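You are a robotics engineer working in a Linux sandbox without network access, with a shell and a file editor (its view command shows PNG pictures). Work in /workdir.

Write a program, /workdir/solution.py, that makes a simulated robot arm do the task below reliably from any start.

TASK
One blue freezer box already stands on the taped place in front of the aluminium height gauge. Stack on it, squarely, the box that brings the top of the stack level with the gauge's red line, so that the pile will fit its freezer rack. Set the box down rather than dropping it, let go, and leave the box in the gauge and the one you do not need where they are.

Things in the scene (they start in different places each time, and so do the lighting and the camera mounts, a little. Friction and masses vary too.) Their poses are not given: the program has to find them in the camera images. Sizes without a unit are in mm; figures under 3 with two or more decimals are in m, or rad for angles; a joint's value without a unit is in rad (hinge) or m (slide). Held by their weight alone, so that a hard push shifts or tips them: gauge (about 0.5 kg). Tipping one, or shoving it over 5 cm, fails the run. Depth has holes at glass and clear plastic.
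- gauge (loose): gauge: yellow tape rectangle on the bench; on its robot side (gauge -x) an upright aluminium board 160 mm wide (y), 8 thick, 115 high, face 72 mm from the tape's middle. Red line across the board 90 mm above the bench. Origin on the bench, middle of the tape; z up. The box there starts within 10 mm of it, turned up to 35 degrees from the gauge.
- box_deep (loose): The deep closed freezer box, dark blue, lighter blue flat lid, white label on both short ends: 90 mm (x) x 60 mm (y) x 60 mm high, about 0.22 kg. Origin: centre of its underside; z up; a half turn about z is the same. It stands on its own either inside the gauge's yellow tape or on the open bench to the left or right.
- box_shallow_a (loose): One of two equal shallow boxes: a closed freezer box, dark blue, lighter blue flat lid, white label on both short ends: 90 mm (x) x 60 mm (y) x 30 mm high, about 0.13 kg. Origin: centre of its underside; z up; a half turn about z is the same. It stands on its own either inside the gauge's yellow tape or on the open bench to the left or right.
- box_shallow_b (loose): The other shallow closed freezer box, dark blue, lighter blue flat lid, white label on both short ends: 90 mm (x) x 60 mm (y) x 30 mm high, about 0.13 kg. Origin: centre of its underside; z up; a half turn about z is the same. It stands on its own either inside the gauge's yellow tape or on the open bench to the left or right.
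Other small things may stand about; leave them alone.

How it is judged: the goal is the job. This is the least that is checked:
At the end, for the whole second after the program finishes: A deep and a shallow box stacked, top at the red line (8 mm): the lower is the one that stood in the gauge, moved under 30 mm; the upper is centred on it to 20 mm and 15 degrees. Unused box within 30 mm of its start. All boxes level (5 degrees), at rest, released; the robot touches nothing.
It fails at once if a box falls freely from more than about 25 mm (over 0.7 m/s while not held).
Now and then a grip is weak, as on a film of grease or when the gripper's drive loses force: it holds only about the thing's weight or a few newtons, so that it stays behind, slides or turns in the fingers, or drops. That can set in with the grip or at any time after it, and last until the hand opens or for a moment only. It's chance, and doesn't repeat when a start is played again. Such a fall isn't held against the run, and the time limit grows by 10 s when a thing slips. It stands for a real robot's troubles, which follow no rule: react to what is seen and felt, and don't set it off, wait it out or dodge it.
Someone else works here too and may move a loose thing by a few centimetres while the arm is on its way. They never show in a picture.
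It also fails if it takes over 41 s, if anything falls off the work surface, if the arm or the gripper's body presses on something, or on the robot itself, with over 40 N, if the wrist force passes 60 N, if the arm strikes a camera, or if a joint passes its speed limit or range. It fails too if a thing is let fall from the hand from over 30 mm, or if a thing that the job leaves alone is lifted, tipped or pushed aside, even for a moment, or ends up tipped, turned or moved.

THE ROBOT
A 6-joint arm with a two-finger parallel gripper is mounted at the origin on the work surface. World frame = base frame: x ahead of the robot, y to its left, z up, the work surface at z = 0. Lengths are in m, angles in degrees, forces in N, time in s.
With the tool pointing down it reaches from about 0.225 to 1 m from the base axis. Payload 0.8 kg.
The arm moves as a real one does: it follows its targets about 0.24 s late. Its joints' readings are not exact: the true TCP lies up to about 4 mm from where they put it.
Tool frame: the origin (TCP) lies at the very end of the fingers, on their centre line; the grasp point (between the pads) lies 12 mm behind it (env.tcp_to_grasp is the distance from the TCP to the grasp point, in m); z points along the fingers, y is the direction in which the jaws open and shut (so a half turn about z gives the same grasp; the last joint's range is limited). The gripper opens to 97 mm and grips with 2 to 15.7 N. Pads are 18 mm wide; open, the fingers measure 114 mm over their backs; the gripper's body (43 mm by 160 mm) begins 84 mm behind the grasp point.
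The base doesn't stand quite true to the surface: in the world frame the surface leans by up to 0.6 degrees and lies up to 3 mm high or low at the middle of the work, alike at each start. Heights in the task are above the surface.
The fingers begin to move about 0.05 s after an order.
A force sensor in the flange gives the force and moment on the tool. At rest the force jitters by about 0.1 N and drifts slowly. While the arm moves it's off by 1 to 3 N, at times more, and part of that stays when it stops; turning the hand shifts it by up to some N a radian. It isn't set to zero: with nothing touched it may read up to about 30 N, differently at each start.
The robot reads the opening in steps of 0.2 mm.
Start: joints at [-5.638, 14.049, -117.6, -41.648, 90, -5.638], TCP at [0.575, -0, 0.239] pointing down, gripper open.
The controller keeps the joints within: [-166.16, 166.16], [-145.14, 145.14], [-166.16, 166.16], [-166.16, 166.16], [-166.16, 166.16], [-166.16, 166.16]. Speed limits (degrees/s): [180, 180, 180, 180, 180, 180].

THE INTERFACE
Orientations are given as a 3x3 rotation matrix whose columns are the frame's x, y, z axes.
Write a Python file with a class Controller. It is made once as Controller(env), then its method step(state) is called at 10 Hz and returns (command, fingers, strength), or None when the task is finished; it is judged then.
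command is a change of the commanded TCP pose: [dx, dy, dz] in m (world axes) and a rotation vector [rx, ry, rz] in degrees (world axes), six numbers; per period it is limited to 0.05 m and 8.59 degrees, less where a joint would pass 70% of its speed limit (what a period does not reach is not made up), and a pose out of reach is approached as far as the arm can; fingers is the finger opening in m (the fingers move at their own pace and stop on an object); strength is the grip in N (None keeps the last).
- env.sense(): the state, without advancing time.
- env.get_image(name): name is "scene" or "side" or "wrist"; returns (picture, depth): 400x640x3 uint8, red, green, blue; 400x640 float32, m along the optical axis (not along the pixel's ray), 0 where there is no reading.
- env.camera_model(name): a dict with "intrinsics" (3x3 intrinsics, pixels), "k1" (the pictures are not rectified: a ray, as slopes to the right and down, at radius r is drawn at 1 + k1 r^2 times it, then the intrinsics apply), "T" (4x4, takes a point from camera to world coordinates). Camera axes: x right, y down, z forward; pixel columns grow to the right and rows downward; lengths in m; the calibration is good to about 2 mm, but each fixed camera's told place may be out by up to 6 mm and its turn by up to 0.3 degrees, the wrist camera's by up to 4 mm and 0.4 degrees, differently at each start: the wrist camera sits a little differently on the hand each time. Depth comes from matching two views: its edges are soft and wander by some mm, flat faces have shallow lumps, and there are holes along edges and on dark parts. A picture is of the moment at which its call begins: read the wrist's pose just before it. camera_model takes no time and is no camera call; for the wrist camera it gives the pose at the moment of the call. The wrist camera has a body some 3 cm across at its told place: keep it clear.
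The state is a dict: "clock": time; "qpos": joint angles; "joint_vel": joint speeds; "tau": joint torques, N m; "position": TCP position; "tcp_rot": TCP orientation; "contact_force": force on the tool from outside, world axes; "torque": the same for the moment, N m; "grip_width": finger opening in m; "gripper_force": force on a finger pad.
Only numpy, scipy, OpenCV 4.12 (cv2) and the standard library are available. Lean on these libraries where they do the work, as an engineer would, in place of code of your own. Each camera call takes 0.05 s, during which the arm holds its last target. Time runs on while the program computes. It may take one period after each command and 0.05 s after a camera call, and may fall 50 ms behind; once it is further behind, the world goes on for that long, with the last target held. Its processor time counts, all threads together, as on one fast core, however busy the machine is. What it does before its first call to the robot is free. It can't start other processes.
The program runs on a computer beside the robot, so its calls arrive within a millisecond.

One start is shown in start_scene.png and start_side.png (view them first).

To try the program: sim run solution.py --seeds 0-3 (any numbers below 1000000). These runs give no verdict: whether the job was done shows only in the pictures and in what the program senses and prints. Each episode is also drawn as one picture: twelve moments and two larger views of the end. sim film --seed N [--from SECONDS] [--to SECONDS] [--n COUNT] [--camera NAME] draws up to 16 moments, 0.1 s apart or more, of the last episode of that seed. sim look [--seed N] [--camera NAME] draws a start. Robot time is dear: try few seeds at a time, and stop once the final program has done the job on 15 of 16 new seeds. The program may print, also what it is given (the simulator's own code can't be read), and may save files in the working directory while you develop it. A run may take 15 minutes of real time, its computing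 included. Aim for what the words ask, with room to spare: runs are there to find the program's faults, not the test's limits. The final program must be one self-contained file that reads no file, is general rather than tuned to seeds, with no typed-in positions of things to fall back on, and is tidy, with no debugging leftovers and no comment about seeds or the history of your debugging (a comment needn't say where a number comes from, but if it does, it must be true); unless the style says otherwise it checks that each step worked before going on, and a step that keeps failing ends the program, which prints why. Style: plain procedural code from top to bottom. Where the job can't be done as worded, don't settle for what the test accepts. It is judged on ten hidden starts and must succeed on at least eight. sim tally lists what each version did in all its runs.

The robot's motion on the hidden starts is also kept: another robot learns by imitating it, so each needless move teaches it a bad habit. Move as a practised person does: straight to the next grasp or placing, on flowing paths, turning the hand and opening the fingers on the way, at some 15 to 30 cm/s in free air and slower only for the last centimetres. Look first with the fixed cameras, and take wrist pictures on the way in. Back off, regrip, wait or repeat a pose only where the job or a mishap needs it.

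View /workdir/start_scene.png

View /workdir/start_side.png

```bash
cd /workdir; ls -la; sim --help; sim run --help; nproc; python3 -c "import numpy,scipy,cv2;print(cv2.__version__)"; python3 -c "import matplotlib"
```

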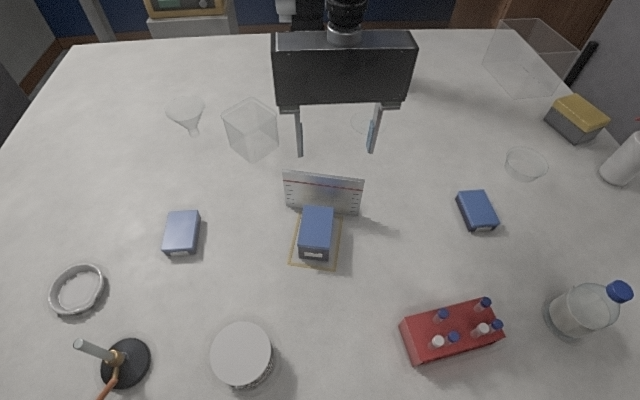

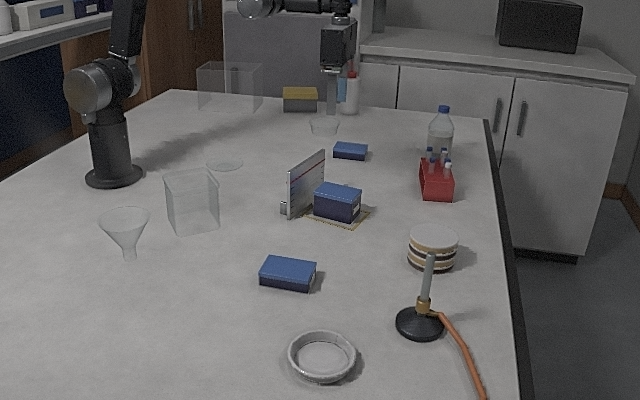

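```text
total 688
drwxr-xr-x  3 agent agent   4096 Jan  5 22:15 .
drwxr-xr-x 23 root  root    4096 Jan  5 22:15 ..
drwxr-xr-x  2 agent agent   4096 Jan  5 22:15 pics
-rw-r--r--  1 agent agent 318776 Jan  1  1970 start_scene.png
-rw-r--r--  1 agent agent 370258 Jan  1  1970 start_side.png
usage: sim [-h] {run,look,film,tally} ...

positional arguments:
  {run,look,film,tally}

options:
  -h, --help            show this help message and exit
usage: sim run [-h] [--seeds SEEDS] [--film] program

positional arguments:
  program

options:
  -h, --help     show this help message and exit
  --seeds SEEDS
  --film
4
4.12.0
Traceback (most recent call last):
  File "<string>", line 1, in <module>
    import matplotlib
ModuleNotFoundError: No module named 'matplotlib'
```

```bash
cd /workdir; mkdir -p data; cat > grab.py <<'E'
import numpy as np, pickle, time, os
class Controller:
    def __init__(s, env): s.env=env
    def step(s, st):
        d={'st':st}
        for n in ('scene','side','wrist'):
            m=s.env.camera_model(n); d[n]=(m,)+tuple(s.env.get_image(n))
        tag='%.6f'%d['scene'][0]['T'][0][3]
        pickle.dump(d,open('data/start_%s.pkl'%tag,'wb'))
        np.set_printoptions(precision=4,suppress=True)
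        print(tag, s.env.tcp_to_grasp)
        print(st); print([d[n][0] for n in ('scene','side','wrist')])
        return None
E
time sim run grab.py --seeds 0-5 | cut -c1-400 | head -80; ls data pics
```

```text
seed 0: ran (1.45 s)
  peaks (forces smoothed over 0.04 s; joint_speed as a share of its limit): {'wrist_N': 0.02, 'joint_speed': 0.0}
  printed:
    0.906728 0.0115
    {'clock': 0.0, 'qpos': array([  -5.6389,   14.0825, -117.6394,  -41.6051,   90.0005,   -5.6411]), 'joint_vel': array([ 0.0553, -0.0224, -0.1331, -0.026 , -0.1055, -0.0099]), 'tau': array([ -0.0551, -13.6771,   7.9467,  -1.5084,  -0.0063,   0.0066]), 'position': array([0.5745, 0.    , 0.2377]), 'tcp_rot': array([[ 1.    ,  0.    , -0.002 ],
           [ 0.    , -1.    ,  0.0002],
           [-0.002 , -0.0002, -1.    ]]), 'contact_force': array([  4.7562,   8.8362, -14.7811]), 'torque': array([ 0.1645, -0.1239, -0.02  ]), 'gripper_force': 0.0, 'grip_width': 0.096534}
    [{'intrinsics': array([[323.5083,   0.    , 320.579 ],
           [  0.    , 323.5083, 199.5619],
           [  0.    ,   0.    ,   1.    ]]), 'k1': -0.05662740104114933, 'T': array([[ 0.1219,  0.8307, -0.5432,  0.9067],
           [ 0.9925, -0.096 ,  0.0759, -0.05  ],
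           [ 0.0109, -0.5484, -0.8361,  0.6187],
           [ 0.    ,  0.    ,  0.    ,  1.    ]])}, {'intrinsics': array([[516.3829,   0.    , 306.5648],
           [  0.    , 516.3829, 198.5455],
           [  0.    ,   0.    ,   1.    ]]), 'k1': -0.1701441743857571, 'T': array([[ 0.9735,  0.1085, -0.2011,  0.7672],
           [ 0.228 , -0.4028,  0.8864, -1.0177],
           [ 0.0152, -0.9088, -0.4169,  0.5119],
           [ 0.    ,  0.    ,  0.    ,  1.    ]])}, {'intrinsics': array([[438.1837,   0.    , 320.5148],
           [  0.    , 438.1837, 190.9061],
           [  0.    ,   0.    ,   1.    ]]), 'k1': -0.08150498043734355, 'T': array([[ 0.0001, -0.964 , -0.2659,  0.6465],
           [-1.    , -0.0003,  0.0006, -0.0121],
           [-0.0007,  0.2659, -0.964 ,  0.3915],
           [ 0.    ,  0.    ,  0.    ,  1.    ]])}]
seed 1: ran (1.45 s)
  peaks (forces smoothed over 0.04 s; joint_speed as a share of its limit): {'wrist_N': 0.02, 'joint_speed': 0.0}
  printed:
    0.909690 0.0115
    {'clock': 0.0, 'qpos': array([  -5.6374,   14.0839, -117.6415,  -41.6066,   90.0009,   -5.6372]), 'joint_vel': array([-0.0143,  0.0267, -0.1182,  0.0118,  0.0884,  0.078 ]), 'tau': array([ -0.0515, -13.6986,   7.9548,  -1.506 ,   0.0118,   0.0153]), 'position': array([0.5745, 0.0001, 0.2377]), 'tcp_rot': array([[ 1.    , -0.    , -0.0021],
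           [-0.    , -1.    ,  0.0002],
           [-0.0021, -0.0002, -1.    ]]), 'contact_force': array([ 1.2315, -8.6414, -3.8174]), 'torque': array([-0.0151,  0.0619, -0.1279]), 'gripper_force': 0.0, 'grip_width': 0.096534}
    [{'intrinsics': array([[323.5083,   0.    , 320.579 ],
           [  0.    , 323.5083, 199.5619],
           [  0.    ,   0.    ,   1.    ]]), 'k1': -0.05662740104114933, 'T': array([[ 0.1973,  0.8011, -0.5651,  0.9097],
           [ 0.9803, -0.1535,  0.1246, -0.0712],
           [ 0.013 , -0.5786, -0.8155,  0.5802],
           [ 0.    ,  0.    ,  0.    ,  1.    ]])}, {'intrinsics': array([[516.3829,   0.    , 306.5648],
           [  0.    , 516.3829, 198.5455],
           [  0.    ,   0.    ,   1.    ]]), 'k1': -0.1701441743857571, 'T': array([[ 0.9768,  0.0743, -0.201 ,  0.7667],
           [ 0.2133, -0.4242,  0.8801, -1.0034],
           [-0.0199, -0.9025, -0.4302,  0.5264],
           [ 0.    ,  0.    ,  0.    ,  1.    ]])}, {'intrinsics': array([[438.1837,   0.    , 320.5148],
           [  0.    , 438.1837, 190.9061],
           [  0.    ,   0.    ,   1.    ]]), 'k1': -0.08150498043734355, 'T': array([[ 0.0001, -0.964 , -0.2659,  0.6465],
           [-1.    , -0.0003,  0.0006, -0.0121],
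           [-0.0007,  0.2659, -0.964 ,  0.3915],
           [ 0.    ,  0.    ,  0.    ,  1.    ]])}]
seed 2: ran (1.45 s)
  peaks (forces smoothed over 0.04 s; joint_speed as a share of its limit): {'wrist_N': 0.02, 'joint_speed': 0.0}
  printed:
    0.926098 0.0115
    {'clock': 0.0, 'qpos': array([  -5.6354,   14.0839, -117.6405,  -41.6052,   89.9993,   -5.636 ]), 'joint_vel': array([-0.0269, -0.0362,  0.0318,  0.0523,  0.0396, -0.084 ]), 'tau': array([ -0.055 , -13.7131,   7.946 ,  -1.5088,  -0.0048,  -0.0118]), 'position': array([0.5745, 0.0001, 0.2377]), 'tcp_rot': array([[ 1.    ,  0.    , -0.0021],
           [ 0.    , -1.    ,  0.0002],
           [-0.0021, -0.0002, -1.    ]]), 'contact_force': array([ -0.3583,  -3.114 , -12.7427]), 'torque': array([ 0.2192, -0.0212,  0.0006]), 'gripper_force': 0.0, 'grip_width': 0.096534}
    [{'intrinsics': array([[323.5083,   0.    , 320.579 ],
           [  0.    , 323.5083, 199.5619],
           [  0.    ,   0.    ,   1.    ]]), 'k1': -0.05662740104114933, 'T': array([[ 0.0948,  0.8263, -0.5552,  0.9261],
           [ 0.9955, -0.0817,  0.0484, -0.0437],
           [-0.0053, -0.5573, -0.8303,  0.6046],
           [ 0.    ,  0.    ,  0.    ,  1.    ]])}, {'intrinsics': array([[516.3829,   0.    , 306.5648],
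           [  0.    , 516.3829, 198.5455],
           [  0.    ,   0.    ,   1.    ]]), 'k1': -0.1701441743857571, 'T': array([[ 0.9746,  0.1179, -0.1906,  0.7629],
           [ 0.2234, -0.4396,  0.87  , -0.9996],
           [ 0.0188, -0.8904, -0.4547,  0.5481],
           [ 0.    ,  0.    ,  0.    ,  1.    ]])}, {'intrinsics': array([[438.1837,   0.    , 320.5148],
           [  0.    , 438.1837, 190.9061],
           [  0.    ,   0.    ,   1.    ]]), 'k1': -0.08150498043734355, 'T': array([[ 0.0001, -0.964 , -0.2659,  0.6465],
           [-1.    , -0.0003,  0.0006, -0.0121],
           [-0.0007,  0.2659, -0.964 ,  0.3915],
           [ 0.    ,  0.    ,  0.    ,  1.    ]])}]
seed 3: ran (1.45 s)
  peaks (forces smoothed over 0.04 s; joint_speed as a share of its limit): {'wrist_N': 0.02, 'joint_speed': 0.0}
  printed:
    0.925317 0.0115
    {'clock': 0.0, 'qpos': array([  -5.6368,   14.0837, -117.642 ,  -41.6054,   90.0029,   -5.6379]), 'joint_vel': array([-0.0435,  0.0592, -0.0212,  0.0724, -0.0414, -0.0603]), 'tau': array([ -0.0688, -13.7374,   7.9423,  -1.4903,   0.0029,  -0.0023]), 'position': array([0.5745, 0.0001, 0.2377]), 'tcp_rot': array([[ 1.    ,  0.    , -0.0021],
           [ 0.    , -1.    ,  0.0003],
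           [-0.0021, -0.0003, -1.    ]]), 'contact_force': array([4.2369, 0.1352, 0.6931]), 'torque': array([-0.008 , -0.0584,  0.0151]), 'gripper_force': 0.0, 'grip_width': 0.096534}
    [{'intrinsics': array([[323.5083,   0.    , 320.579 ],
           [  0.    , 323.5083, 199.5619],
           [  0.    ,   0.    ,   1.    ]]), 'k1': -0.05662740104114933, 'T': array([[ 0.1292,  0.8231, -0.5531,  0.9253],
           [ 0.9916, -0.1066,  0.073 , -0.0592],
data:
start_0.906728.pkl
start_0.909690.pkl
start_0.913121.pkl
start_0.922889.pkl
start_0.925317.pkl
start_0.926098.pkl

pics:

real	0m6.211s
user	0m0.026s
sys	0m0.007s
```

```bash
cd /workdir; cat > mont.py <<'E'
import pickle,glob,cv2,numpy as np,os
fs=sorted(glob.glob('data/start*'),key=os.path.getmtime)
rows=[]
for f in fs:
    d=pickle.load(open(f,'rb')); print(f)
    rows.append(np.hstack([d[n][1][:,:,::-1] for n in ('scene','side','wrist')]))
cv2.imwrite('m0.png',np.vstack(rows[:3]));cv2.imwrite('m1.png',np.vstack(rows[3:6]))
E
python3 mont.py
```

View /workdir/m0.png

View /workdir/m1.png

```text
data/start_0.925317.pkl
data/start_0.926098.pkl
data/start_0.909690.pkl
data/start_0.906728.pkl
data/start_0.913121.pkl
data/start_0.922889.pkl
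```

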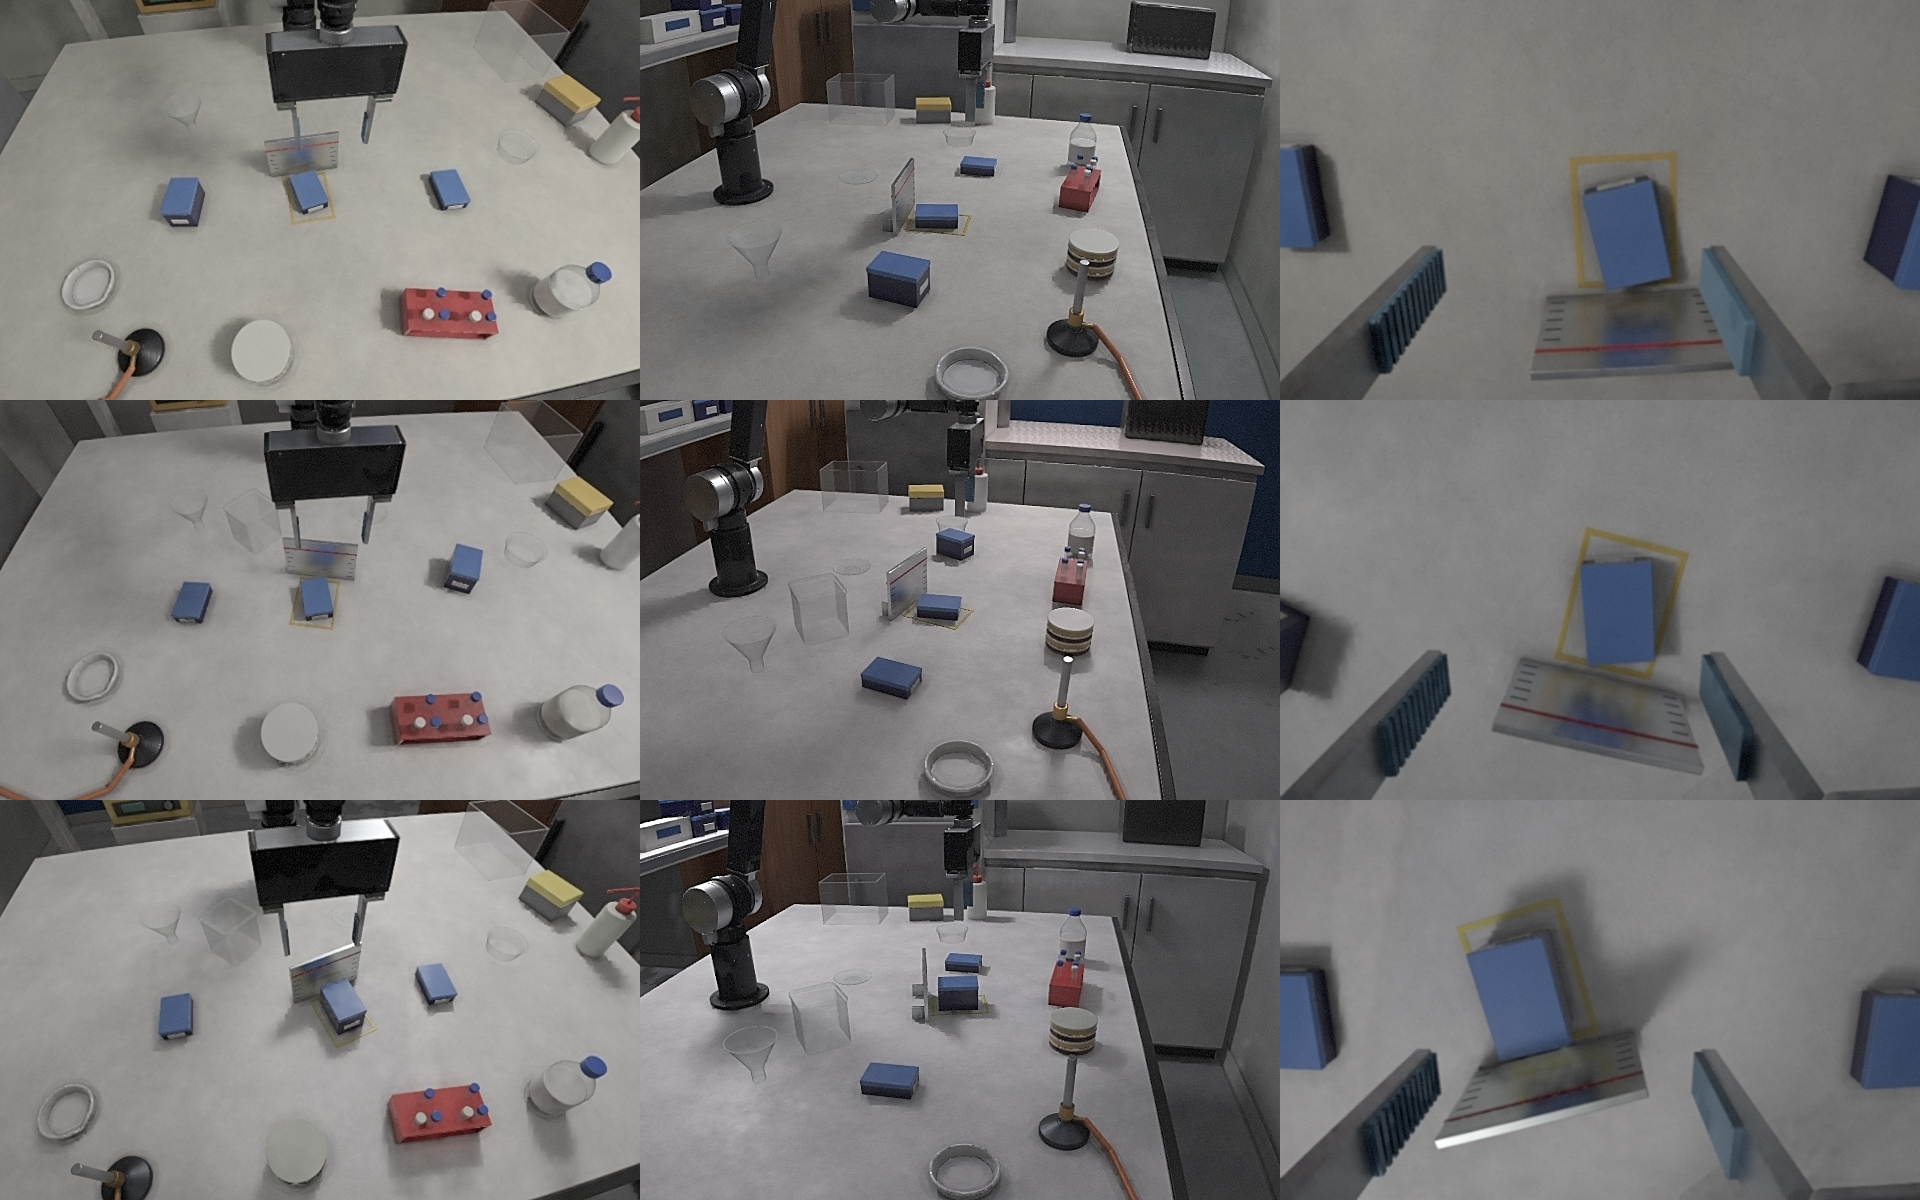

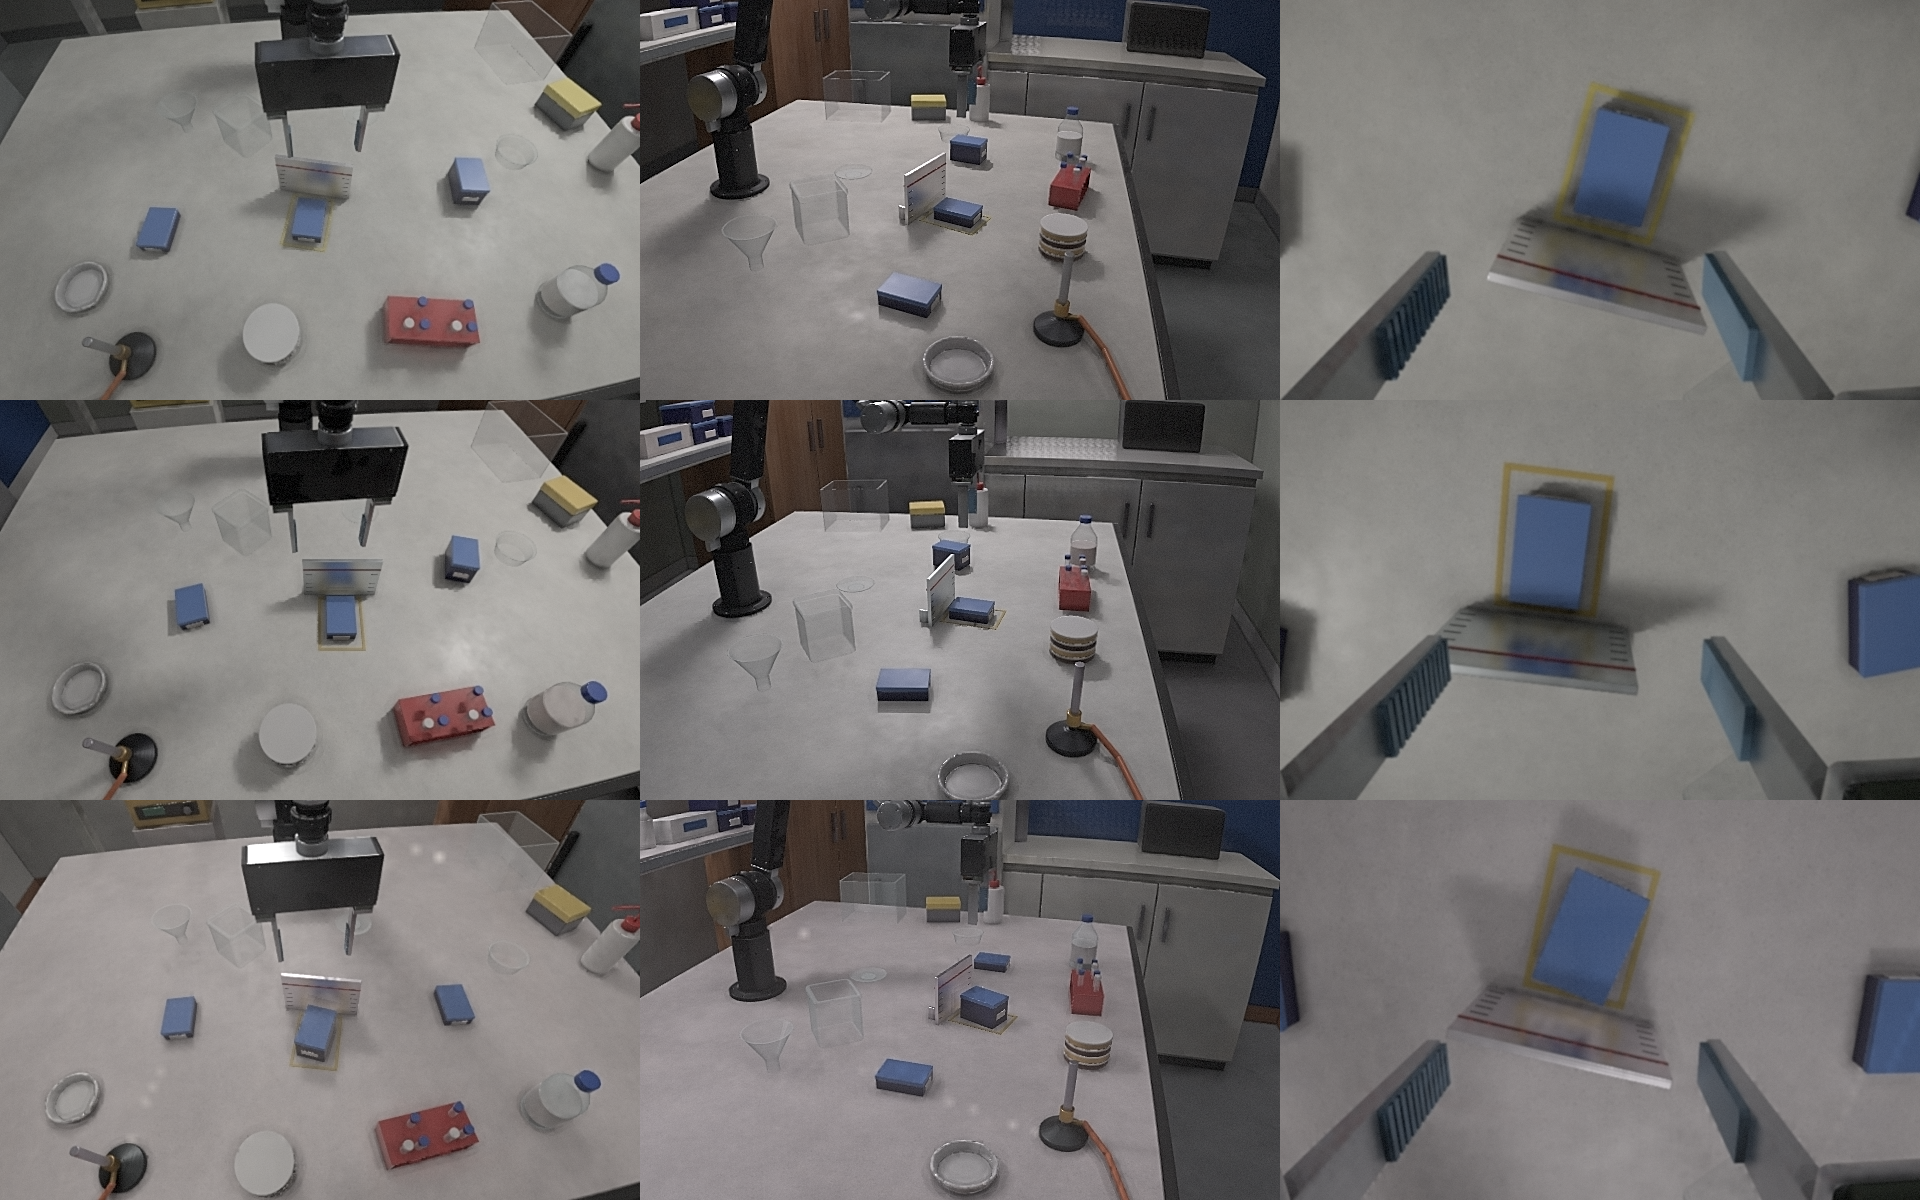

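```bash
cd /workdir; cat > an.py <<'E'
import pickle,glob,cv2,numpy as np,os
np.set_printoptions(precision=4,suppress=True)
def cloud(m,depth):
    K=m['intrinsics'];v,u=np.mgrid[:400,:640]
    r=cv2.undistortPoints(np.stack([u,v],-1).reshape(-1,1,2).astype(np.float32),K,np.array([m['k1'],0,0,0])).reshape(400,640,2)
    P=np.dstack([r,np.ones((400,640))])*depth[...,None]
    return P@m['T'][:3,:3].T+m['T'][:3,3]
fs=sorted(glob.glob('data/start*'),key=os.path.getmtime)
rows=[]
for f in fs:
    d=pickle.load(open(f,'rb'));row=[]
    for n in ('scene','side','wrist'):
        m,im,de=d[n];P=cloud(m,de)
        k=(de>0)&(abs(P[...,2])<.02)&(P[...,0]>.3)&(P[...,0]<.8)&(abs(P[...,1])<.4)
        Q=P[k];
        for i in range(3):
            A=np.c_[Q[:,0]-.55,Q[:,1],np.ones(len(Q))];c=np.linalg.lstsq(A,Q[:,2],rcond=None)[0];e=Q[:,2]-A@c;Q=Q[abs(e)<2.5*e.std()]
        print(n,c,e.std())
        c=cv2.applyColorMap(np.clip((P[...,2]+.02)/.15*255,0,255).astype(np.uint8),cv2.COLORMAP_TURBO);c[de==0]=0;row.append(c)
    rows.append(np.hstack(row))
cv2.imwrite('m0.png',np.vstack(rows[:3]))
E
python3 an.py
```

View /workdir/m0.png

```text
scene [ 0.0052  0.0034 -0.0009] 0.0012160287901630585
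side [ 0.0045  0.0016 -0.0055] 0.0016670164050597745
wrist [0.0003 0.0093 0.0037] 0.0007763561893205456
scene [ 0.0042  0.0105 -0.0009] 0.0012040324560500103
side [ 0.0085  0.0085 -0.0016] 0.0018391949509528704
wrist [0.0025 0.003  0.0022] 0.0007823096828080286
scene [ 0.0047  0.0082 -0.0041] 0.0012016421737501917
side [ 0.0011  0.0058 -0.0014] 0.0016564097204458644
wrist [0.0006 0.0078 0.0036] 0.0007779269038817841
scene [0.0001 0.0093 0.007 ] 0.0012025853481057904
side [0.     0.0092 0.0007] 0.0017573426910270373
wrist [0.001  0.0119 0.0036] 0.0007721687264633377
scene [0.002  0.0037 0.0049] 0.0011740715242317525
side [0.006  0.0085 0.0059] 0.001665910209057274
wrist [0.0027 0.0057 0.0014] 0.0007799054200813942
scene [0.0013 0.0067 0.0045] 0.0012043395032417898
side [0.0027 0.0089 0.0013] 0.001720004355182036
wrist [0.0003 0.0076 0.0005] 0.0007851862791284645
```

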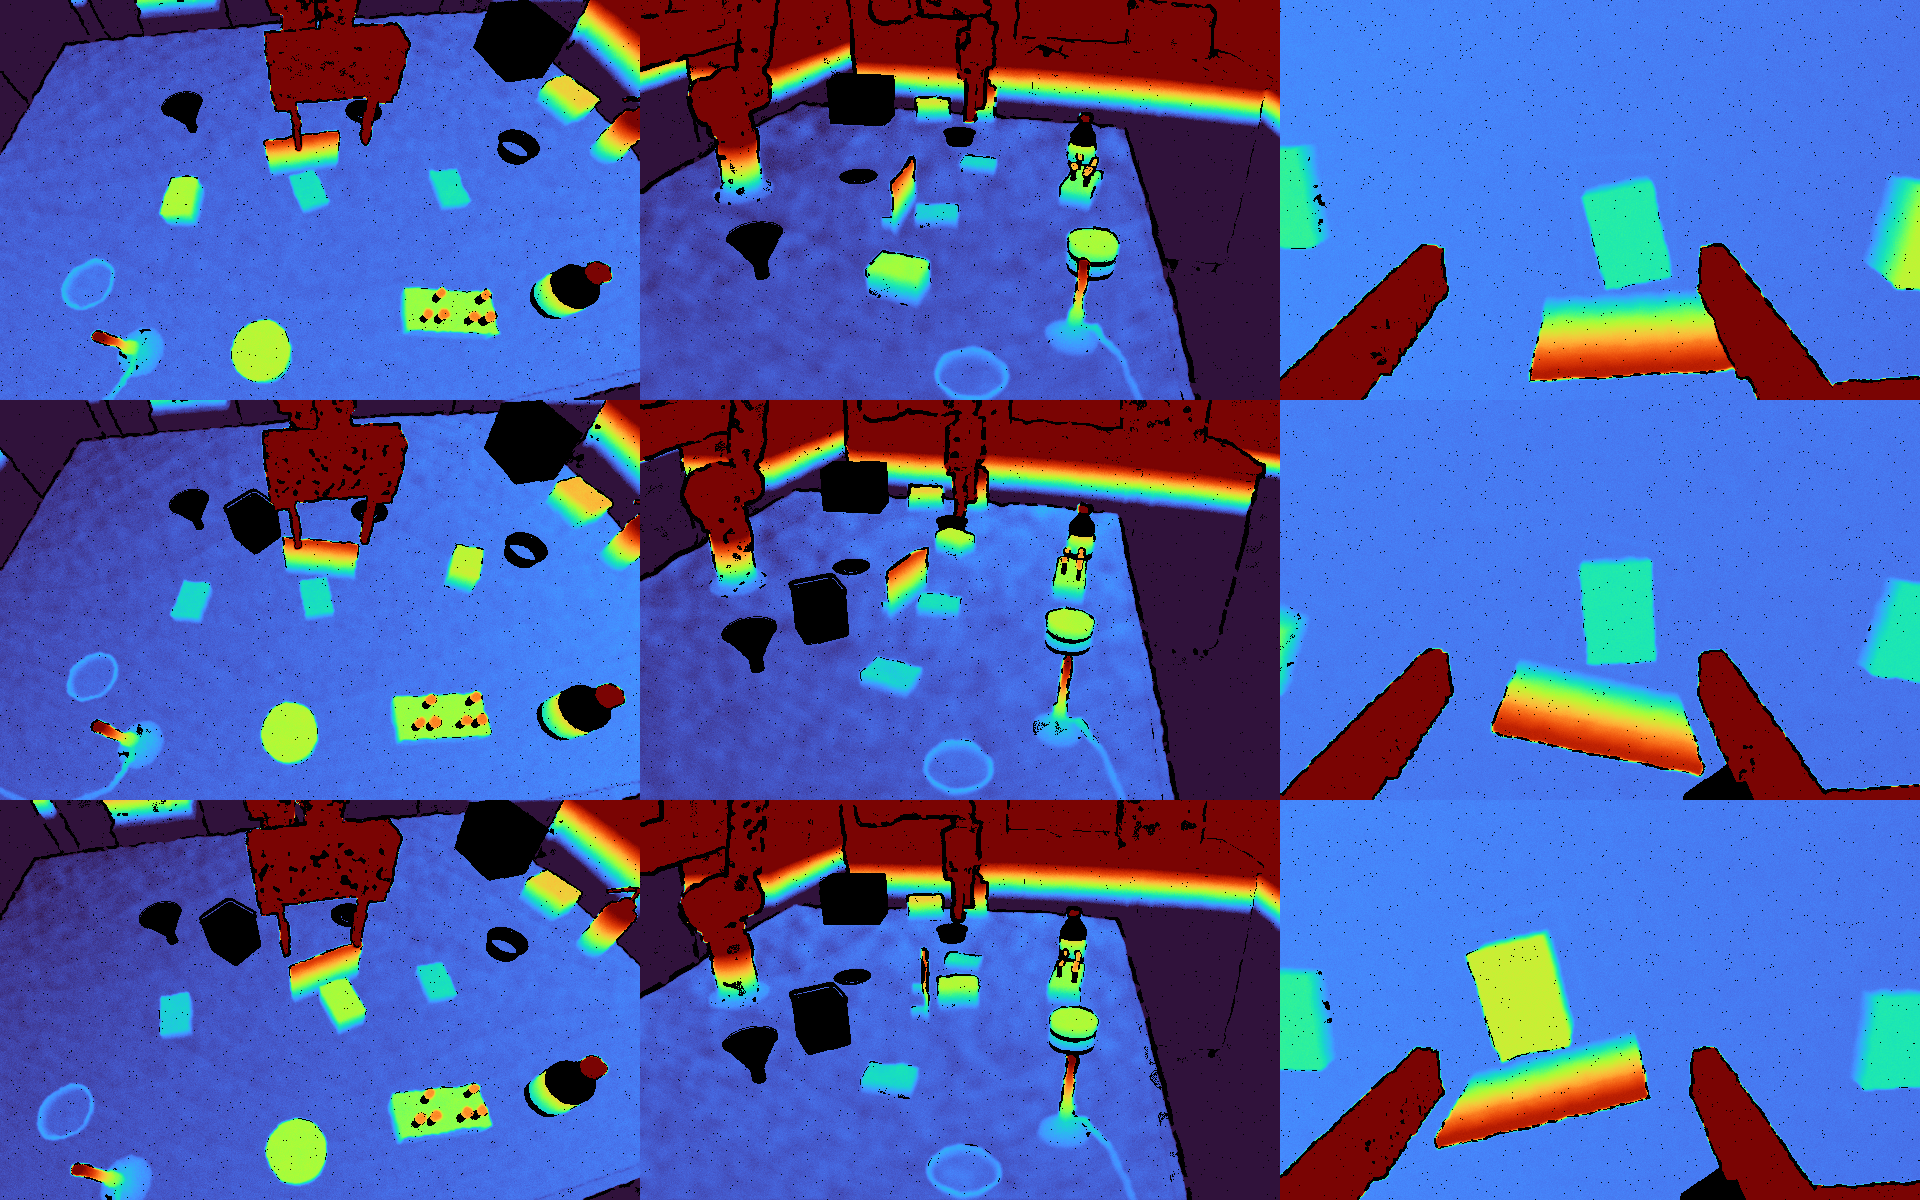

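```bash
cd /workdir; cat > vis.py <<'E'
from collections import namedtuple
from functools import lru_cache
from types import SimpleNamespace

import cv2
import numpy as np
from scipy.interpolate import BSpline
from scipy.optimize import least_squares
from scipy.spatial.transform import Rotation

HALF_LID = np.array([0.045, 0.030])
SHALLOW, DEEP, RED_LINE = 0.030, 0.060, 0.090
BOARD_WIDTH, BOARD_HEIGHT = 0.160, 0.115
UP = np.array([0.0, 0.0, 1.0])

Pose = namedtuple("Pose", "pos rot")
View = namedtuple("View", "eye rays depth points valid blue colour")


def frame(x_axis, z_axis=UP):
    """Rotation matrix with the given z axis and its x axis nearest to the given one."""
    y_axis = np.cross(z_axis, x_axis)
    y_axis /= np.linalg.norm(y_axis)
    return np.column_stack([np.cross(y_axis, z_axis), y_axis, z_axis])


def fit_plane(points):
    """Centre and upward normal of the plane through most of the points."""
    points = points[::len(points) // 2000 + 1].astype(float)
    for _ in range(4):
        centre = points.mean(axis=0)
        normal = np.linalg.eigh(np.cov(points.T))[1][:, 0]
        error = np.abs((points - centre) @ normal)
        points = points[error <= 3 * np.median(error)]
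    return centre, normal * np.sign(normal[2])


@lru_cache
def pixel_rays(intrinsics, k1, shape):
    """Each pixel's ray in camera axes, scaled to unit depth."""
    pixels = np.indices(shape, np.float32)[::-1].reshape(2, -1).T[:, None].copy()
    slopes = cv2.undistortPoints(pixels, np.reshape(intrinsics, (3, 3)), np.array([k1, 0, 0, 0]))
    return cv2.convertPointsToHomogeneous(slopes).reshape(*shape, 3)


def look(env, camera):
    """Take a picture and turn it into world points with a mask of the boxes' blue."""
    model = env.camera_model(camera)
    colour, depth = env.get_image(camera)
    depth = cv2.medianBlur(depth, 3)
    pose = np.asarray(model["T"], np.float32)
    rays = pixel_rays(tuple(np.ravel(model["intrinsics"])), model["k1"], depth.shape)
    rays = cv2.transform(rays, pose[:3, :3])
    r, g, b = cv2.split(cv2.GaussianBlur(colour, (3, 3), 0).astype(np.float32))
    blue = (b > 1.2 * r + 4) & (b > 1.12 * g) & (b - g > 0.9 * (g - r))
    points = rays * depth[..., None] + pose[:3, 3]
    return View(pose[:3, 3], rays, depth, points, depth > 0, blue, colour)


def find_bench(view):
    """The bench's plane as this camera sees it."""
    points = view.points[::4, ::4][view.valid[::4, ::4]]
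    return fit_plane(points[np.abs(points[:, 2]) < 0.02])


def height(points, plane):
    return (points - plane[0]) @ plane[1]


def outside(points, half_size):
    """Signed distance of 2D points from the outline of a centred rectangle."""
    return np.max(np.abs(points) - half_size, axis=-1)


def fit_lid(view, patch):
    """Pose of the lid that a flat blue patch belongs to, or None if it is no lid.

    A rectangle of the lid's size is fitted to the outline, leaving out the parts made by
    the picture's border or by something in front, so a partly hidden lid is found too.
    """
    plane = centre, normal = fit_plane(view.points[patch])
    above = cv2.transform(view.points, np.r_[normal, -centre @ normal][None])
    on_lid = view.blue & view.valid & (np.abs(above) < 0.005)
    labels = cv2.connectedComponents(on_lid.astype(np.uint8), connectivity=4)[1]
    label = np.bincount(labels[patch]).argmax()
    if label == 0:
        return None
    contours = cv2.findContours((labels == label).astype(np.uint8), cv2.RETR_EXTERNAL, cv2.CHAIN_APPROX_NONE)[0]
    col, row = contours[0][:, 0].T
    hidden = cv2.dilate((view.valid & (above > 0.012)).astype(np.uint8), np.ones((9, 9), np.uint8),
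                        borderType=cv2.BORDER_CONSTANT, borderValue=1)
    rays = view.rays[row, col]
    axes = frame([1, 0, 0], normal)
    outline = view.eye - centre - rays * (height(view.eye, plane) / (rays @ normal))[:, None]
    outline = outline @ axes[:, :2]
    edges = outline[hidden[row, col] == 0]
    middle, size, angle = cv2.minAreaRect(outline.astype(np.float32))
    if len(edges) < 30 or not (0.070 < max(size) < 0.110 and 0.035 < min(size) < 0.080):
        return None

    def misfit(guess):
        c, s = np.cos(guess[2]), np.sin(guess[2])
        return 1000 * outside((edges - guess[:2]) @ [[c, -s], [s, c]], HALF_LID)

    yaw = np.radians(angle + (90 if size[0] < size[1] else 0))
    fit = least_squares(misfit, [*middle, yaw], loss="cauchy", f_scale=2, x_scale=[1, 1, 25], max_nfev=20)
    if np.mean(np.abs(fit.fun) < 4) < 0.7:
        return None
    x, y, yaw = fit.x
    if DBG: print('     size',np.round(size,4),'res',np.median(fit.fun).round(2),fit.fun.std().round(2), np.median(view.colour[patch],0))
    return Pose(centre + axes @ [x, y, 0], frame(axes @ [np.cos(yaw), np.sin(yaw), 0], normal))


def find_lids(view):
    """Poses of all box lids that face roughly upward."""
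    weight = view.valid.astype(np.float32)
    depth = cv2.blur(view.depth, (5, 5)) / np.maximum(cv2.blur(weight, (5, 5)), 1e-3)
    smooth = view.rays * depth[..., None]
    chosen = view.blue & view.valid
    normals = np.cross(cv2.Sobel(smooth, -1, 1, 0, ksize=5)[chosen], cv2.Sobel(smooth, -1, 0, 1, ksize=5)[chosen])
    flat = np.zeros(depth.shape, np.uint8)
    flat[chosen] = np.abs(normals[:, 2]) > 0.72 * np.linalg.norm(normals, axis=1)
    flat = cv2.morphologyEx(flat, cv2.MORPH_OPEN, np.ones((3, 3), np.uint8))
    count, labels, stats, _ = cv2.connectedComponentsWithStats(flat)
    lids = [fit_lid(view, labels == i) for i in range(1, count) if stats[i, cv2.CC_STAT_AREA] > 120]
    return [lid for lid in lids if lid is not None]


def find_board(view, hand_pos):
    """Pose of the gauge's board (x axis away from the robot), or None."""
    bench = find_bench(view)
    points = view.points[view.valid & (np.abs(view.points[..., 2] - RED_LINE) < 0.03)]
    points = points[np.abs(height(points, bench) - RED_LINE) < 0.018][:, :2]
    cell = 0.005
    points = points[np.linalg.norm(points, axis=1) < 1]
    index = tuple(((points + 1) / cell).astype(int).T)
    grid = np.zeros((401, 401), np.uint8)
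    grid[index] = 1
    labels = cv2.connectedComponents(cv2.dilate(grid, np.ones((3, 3), np.uint8)))[1][index]
    for label in np.flatnonzero(np.bincount(labels) > 100):
        group = points[labels == label]
        print('   grp',len(group),cv2.minAreaRect(group))
DBG=1
E
cat > t1.py <<'E'
import pickle,glob,os,time
from vis import *
np.set_printoptions(precision=4,suppress=True)
cv2.setNumThreads(1)
class Env:
    def __init__(s,d):s.d=d
    def camera_model(s,n):return s.d[n][0]
    def get_image(s,n):return s.d[n][1:]
for f in sorted(glob.glob('data/start*'),key=os.path.getmtime):
    e=Env(pickle.load(open(f,'rb')));print(f)
    for n in ('scene','side','wrist'):
        t=time.process_time();v=look(e,n);b=find_bench(v);L=find_lids(v);t=time.process_time()-t
        for l in L: print('  ',n,l.pos,'h %.4f yaw %.1f tilt %.1f t %.3f'%(height(l.pos,b),np.degrees(np.arctan(l.rot[1,0]/l.rot[0,0])),np.degrees(np.arccos(l.rot[2,2])),t))
        r,g,bb=cv2.split(v.colour.astype(np.float32))
        k=v.valid&(r>1.15*g+6)&(r>bb)&(abs(g-bb)<.6*(r-g))&(abs(height(v.points,b)-.09)<.01)&(np.linalg.norm(v.points[...,:2]-[.55,0],axis=-1)<.2)
        print('    red',k.sum(),np.round(np.hstack(cv2.minAreaRect(v.points[k][:,:2].copy())),3) if k.sum() else '')
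E
python3 t1.py
```

```text
data/start_0.925317.pkl
     size [0.0939 0.0609] res -0.78 1.38 [ 94. 114. 151.]
     size [0.0939 0.0639] res -0.26 1.34 [ 99. 121. 161.]
     size [0.0623 0.0913] res -0.81 1.27 [ 87. 108. 145.]
   scene [ 0.5068 -0.0322  0.0284] h 0.0296 yaw 12.3 tilt 1.5 t 0.055
   scene [0.5434 0.2805 0.0296] h 0.0294 yaw 0.2 tilt 1.5 t 0.055
   scene [ 0.511  -0.3016  0.0574] h 0.0596 yaw -5.3 tilt 0.2 t 0.055
    red 81 [ 0.438 -0.035  0.003  0.145  2.381]
     size [0.0886 0.0682] res -0.68 2.36 [ 87. 106. 145.]
     size [0.0878 0.0667] res 0.62 2.3 [ 78.  96. 135.]
     size [0.0678 0.0889] res -0.11 2.11 [ 75.  94. 132.]
   side [0.5461 0.2774 0.0249] h 0.0304 yaw -1.9 tilt 1.1 t 0.042
   side [ 0.5102 -0.0368  0.0232] h 0.0292 yaw 11.2 tilt 2.0 t 0.042
   side [ 0.5127 -0.3068  0.0537] h 0.0598 yaw -6.2 tilt 1.0 t 0.042
    red 0 
     size [0.0917 0.0613] res -0.34 0.58 [ 65.  83. 117.]
   wrist [ 0.506  -0.0354  0.0333] h 0.0299 yaw 13.0 tilt 0.5 t 0.034
    red 1073 [ 0.437 -0.031  0.007  0.147  5.635]
data/start_0.926098.pkl
     size [0.0599 0.095 ] res -0.73 1.36 [ 89. 108. 145.]
     size [0.0938 0.0585] res -1.46 1.58 [ 82. 100. 136.]
     size [0.0628 0.0905] res -0.66 1.05 [ 71.  85. 113.]
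   scene [0.4913 0.3208 0.0618] h 0.0596 yaw -27.0 tilt 2.6 t 0.022
   scene [ 0.5297 -0.0199  0.028 ] h 0.0292 yaw 1.9 tilt 1.0 t 0.022
   scene [ 0.5097 -0.2921  0.0257] h 0.0299 yaw -10.7 tilt 1.9 t 0.022
    red 6 [ 0.467  0.035  0.011  0.001 84.744]
     size [0.0665 0.0885] res -1.74 2.26 [ 96. 109. 142.]
     size [0.0886 0.0644] res -1.17 1.91 [ 90. 102. 134.]
     size [0.0683 0.0915] res 0.93 1.72 [ 65.  78. 106.]
   side [0.4939 0.3155 0.06  ] h 0.0601 yaw -26.1 tilt 3.4 t 0.020
   side [ 0.5306 -0.0252  0.0285] h 0.0306 yaw 2.1 tilt 1.1 t 0.020
   side [ 0.5125 -0.2983  0.0244] h 0.0288 yaw -10.2 tilt 0.9 t 0.020
    red 40 [ 0.458 -0.007  0.138  0.003 76.803]
     size [0.0923 0.0604] res -0.72 0.58 [ 60.  78. 113.]
     size [0.1016 0.0493] res -0.18 0.77 [46. 61. 89.]
   wrist [ 0.5265 -0.0269  0.0318] h 0.0298 yaw 4.0 tilt 0.3 t 0.018
   wrist [ 0.5068 -0.2992  0.031 ] h 0.0298 yaw -9.7 tilt 0.1 t 0.018
    red 587 [ 0.454 -0.013  0.16   0.004 74.765]
data/start_0.909690.pkl
     size [0.0598 0.0877] res -1.62 2.19 [117. 132. 163.]
     size [0.0915 0.0589] res -1.45 1.72 [122.  134.  162.5]
     size [0.0933 0.0599] res -0.73 1.46 [ 75.  92. 125.]
   scene [0.5225 0.2742 0.0283] h 0.0304 yaw -2.3 tilt 1.7 t 0.021
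   scene [0.552  0.0509 0.0565] h 0.0602 yaw 12.8 tilt 1.0 t 0.021
   scene [ 0.4999 -0.2887  0.0229] h 0.0298 yaw 0.8 tilt 0.7 t 0.021
    red 9 [ 0.498 -0.021  0.001  0.023 21.787]
     size [0.0761 0.0864] res 0.81 3.54 [ 84. 101. 139.]
     size [0.088  0.0694] res -0.02 2.86 [ 78.   95.  133.5]
     size [0.0902 0.0657] res -0.25 2.11 [ 74.  88. 120.]
   side [0.5266 0.2642 0.0292] h 0.0297 yaw 3.4 tilt 6.1 t 0.021
   side [0.5521 0.0422 0.0589] h 0.0604 yaw 14.1 tilt 1.0 t 0.021
   side [ 0.4999 -0.2971  0.0267] h 0.0300 yaw 1.4 tilt 0.8 t 0.021
    red 0 
     size [0.0911 0.0617] res -0.3 0.64 [ 76.  92. 126.]
     size [0.0449 0.0918] res 0.03 0.6 [ 73.  91. 126.]
     size [0.0913 0.0611] res 0.02 0.54 [ 56.  71. 100.]
   wrist [0.5486 0.0511 0.0639] h 0.0599 yaw 12.7 tilt 0.5 t 0.022
   wrist [0.5189 0.2727 0.0357] h 0.0300 yaw -1.7 tilt 0.7 t 0.022
   wrist [ 0.4979 -0.2871  0.0313] h 0.0299 yaw 1.6 tilt 0.5 t 0.022
    red 434 [ 0.486  0.015  0.002  0.117 15.19 ]
data/start_0.906728.pkl
     size [0.0585 0.0907] res -1.98 1.22 [ 90. 107. 141.]
     size [0.0614 0.0915] res -0.8 0.91 [ 85. 101. 133.]
   scene [ 0.5677 -0.0266  0.0367] h 0.0300 yaw -16.9 tilt 1.3 t 0.023
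   scene [ 0.5532 -0.342   0.0335] h 0.0297 yaw -9.6 tilt 0.9 t 0.023
    red 0 
     size [0.0699 0.0884] res -0.99 2.69 [102. 112. 143.]
   side [ 0.5693 -0.0321  0.0302] h 0.0299 yaw -10.7 tilt 2.5 t 0.019
    red 53 [ 0.494 -0.009  0.148  0.004 72.705]
     size [0.0609 0.0909] res -0.73 0.5 [ 70.  90. 126.]
   wrist [ 0.5666 -0.028   0.0332] h 0.0299 yaw -14.2 tilt 0.7 t 0.013
    red 654 [ 0.493 -0.012  0.158  0.003 73.781]
data/start_0.913121.pkl
     size [0.0585 0.0897] res -1.62 1.03 [101. 118. 152.]
     size [0.0921 0.0597] res -1.33 1.1 [ 78.  95. 128.]
     size [0.0574 0.0928] res -1.07 1.77 [ 85. 103. 137.]
   scene [0.4701 0.3377 0.0654] h 0.0596 yaw -20.8 tilt 0.4 t 0.023
   scene [ 0.5149 -0.2746  0.0335] h 0.0296 yaw 10.2 tilt 0.9 t 0.023
   scene [0.5813 0.0343 0.0348] h 0.0298 yaw -11.1 tilt 0.7 t 0.023
    red 0 
     size [0.0798 0.0895] res -1.65 2.89 [108. 120. 153.]
     size [0.0717 0.0914] res 0.79 2.74 [104. 115. 147.]
   side [0.466  0.3266 0.068 ] h 0.0603 yaw -18.2 tilt 2.7 t 0.023
   side [0.5748 0.0227 0.0351] h 0.0292 yaw -9.7 tilt 1.3 t 0.023
    red 0 
     size [0.0612 0.0914] res -0.54 0.6 [ 69.  87. 120.]
     size [0.0921 0.0593] res 0.04 0.58 [ 61.  78. 109.]
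   wrist [0.5799 0.0314 0.0315] h 0.0298 yaw -7.4 tilt 0.5 t 0.018
   wrist [ 0.5123 -0.2786  0.0296] h 0.0299 yaw 9.8 tilt 0.1 t 0.018
    red 210 [ 0.51   0.017  0.108  0.002 82.918]
data/start_0.922889.pkl
     size [0.0613 0.0897] res -0.97 0.93 [ 82.  94. 122.]
     size [0.0594 0.0903] res -1.67 0.93 [ 98. 111. 141.]
     size [0.0574 0.0892] res -1.95 1.29 [ 95. 109. 138.]
   scene [0.5557 0.3095 0.0367] h 0.0304 yaw -3.6 tilt 0.6 t 0.022
   scene [ 0.5092 -0.2873  0.0321] h 0.0297 yaw -0.5 tilt 0.6 t 0.022
   scene [ 0.5956 -0.0015  0.0645] h 0.0600 yaw -22.3 tilt 0.6 t 0.022
    red 10 [ 0.535  0.065  0.02   0.001 77.725]
     size [0.0693 0.095 ] res 0.27 2.27 [ 77.  91. 125.]
     size [0.068 0.094] res 0.45 1.38 [ 81.  96. 132.]
   side [ 0.5937 -0.0124  0.0608] h 0.0596 yaw -20.6 tilt 1.6 t 0.019
   side [ 0.5065 -0.2979  0.0274] h 0.0287 yaw -1.8 tilt 1.6 t 0.019
    red 31 [ 0.526  0.028  0.1    0.004 76.589]
     size [0.0605 0.0901] res -0.8 0.5 [ 65.  83. 118.]
     size [0.0908 0.0584] res 0.01 0.6 [ 66.  84. 119.]
   wrist [ 0.5963 -0.0033  0.0603] h 0.0598 yaw -23.2 tilt 0.4 t 0.018
   wrist [ 0.5112 -0.2894  0.0281] h 0.0298 yaw -0.0 tilt 0.2 t 0.018
    red 475 [ 0.526  0.016  0.159  0.003 76.306]
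```

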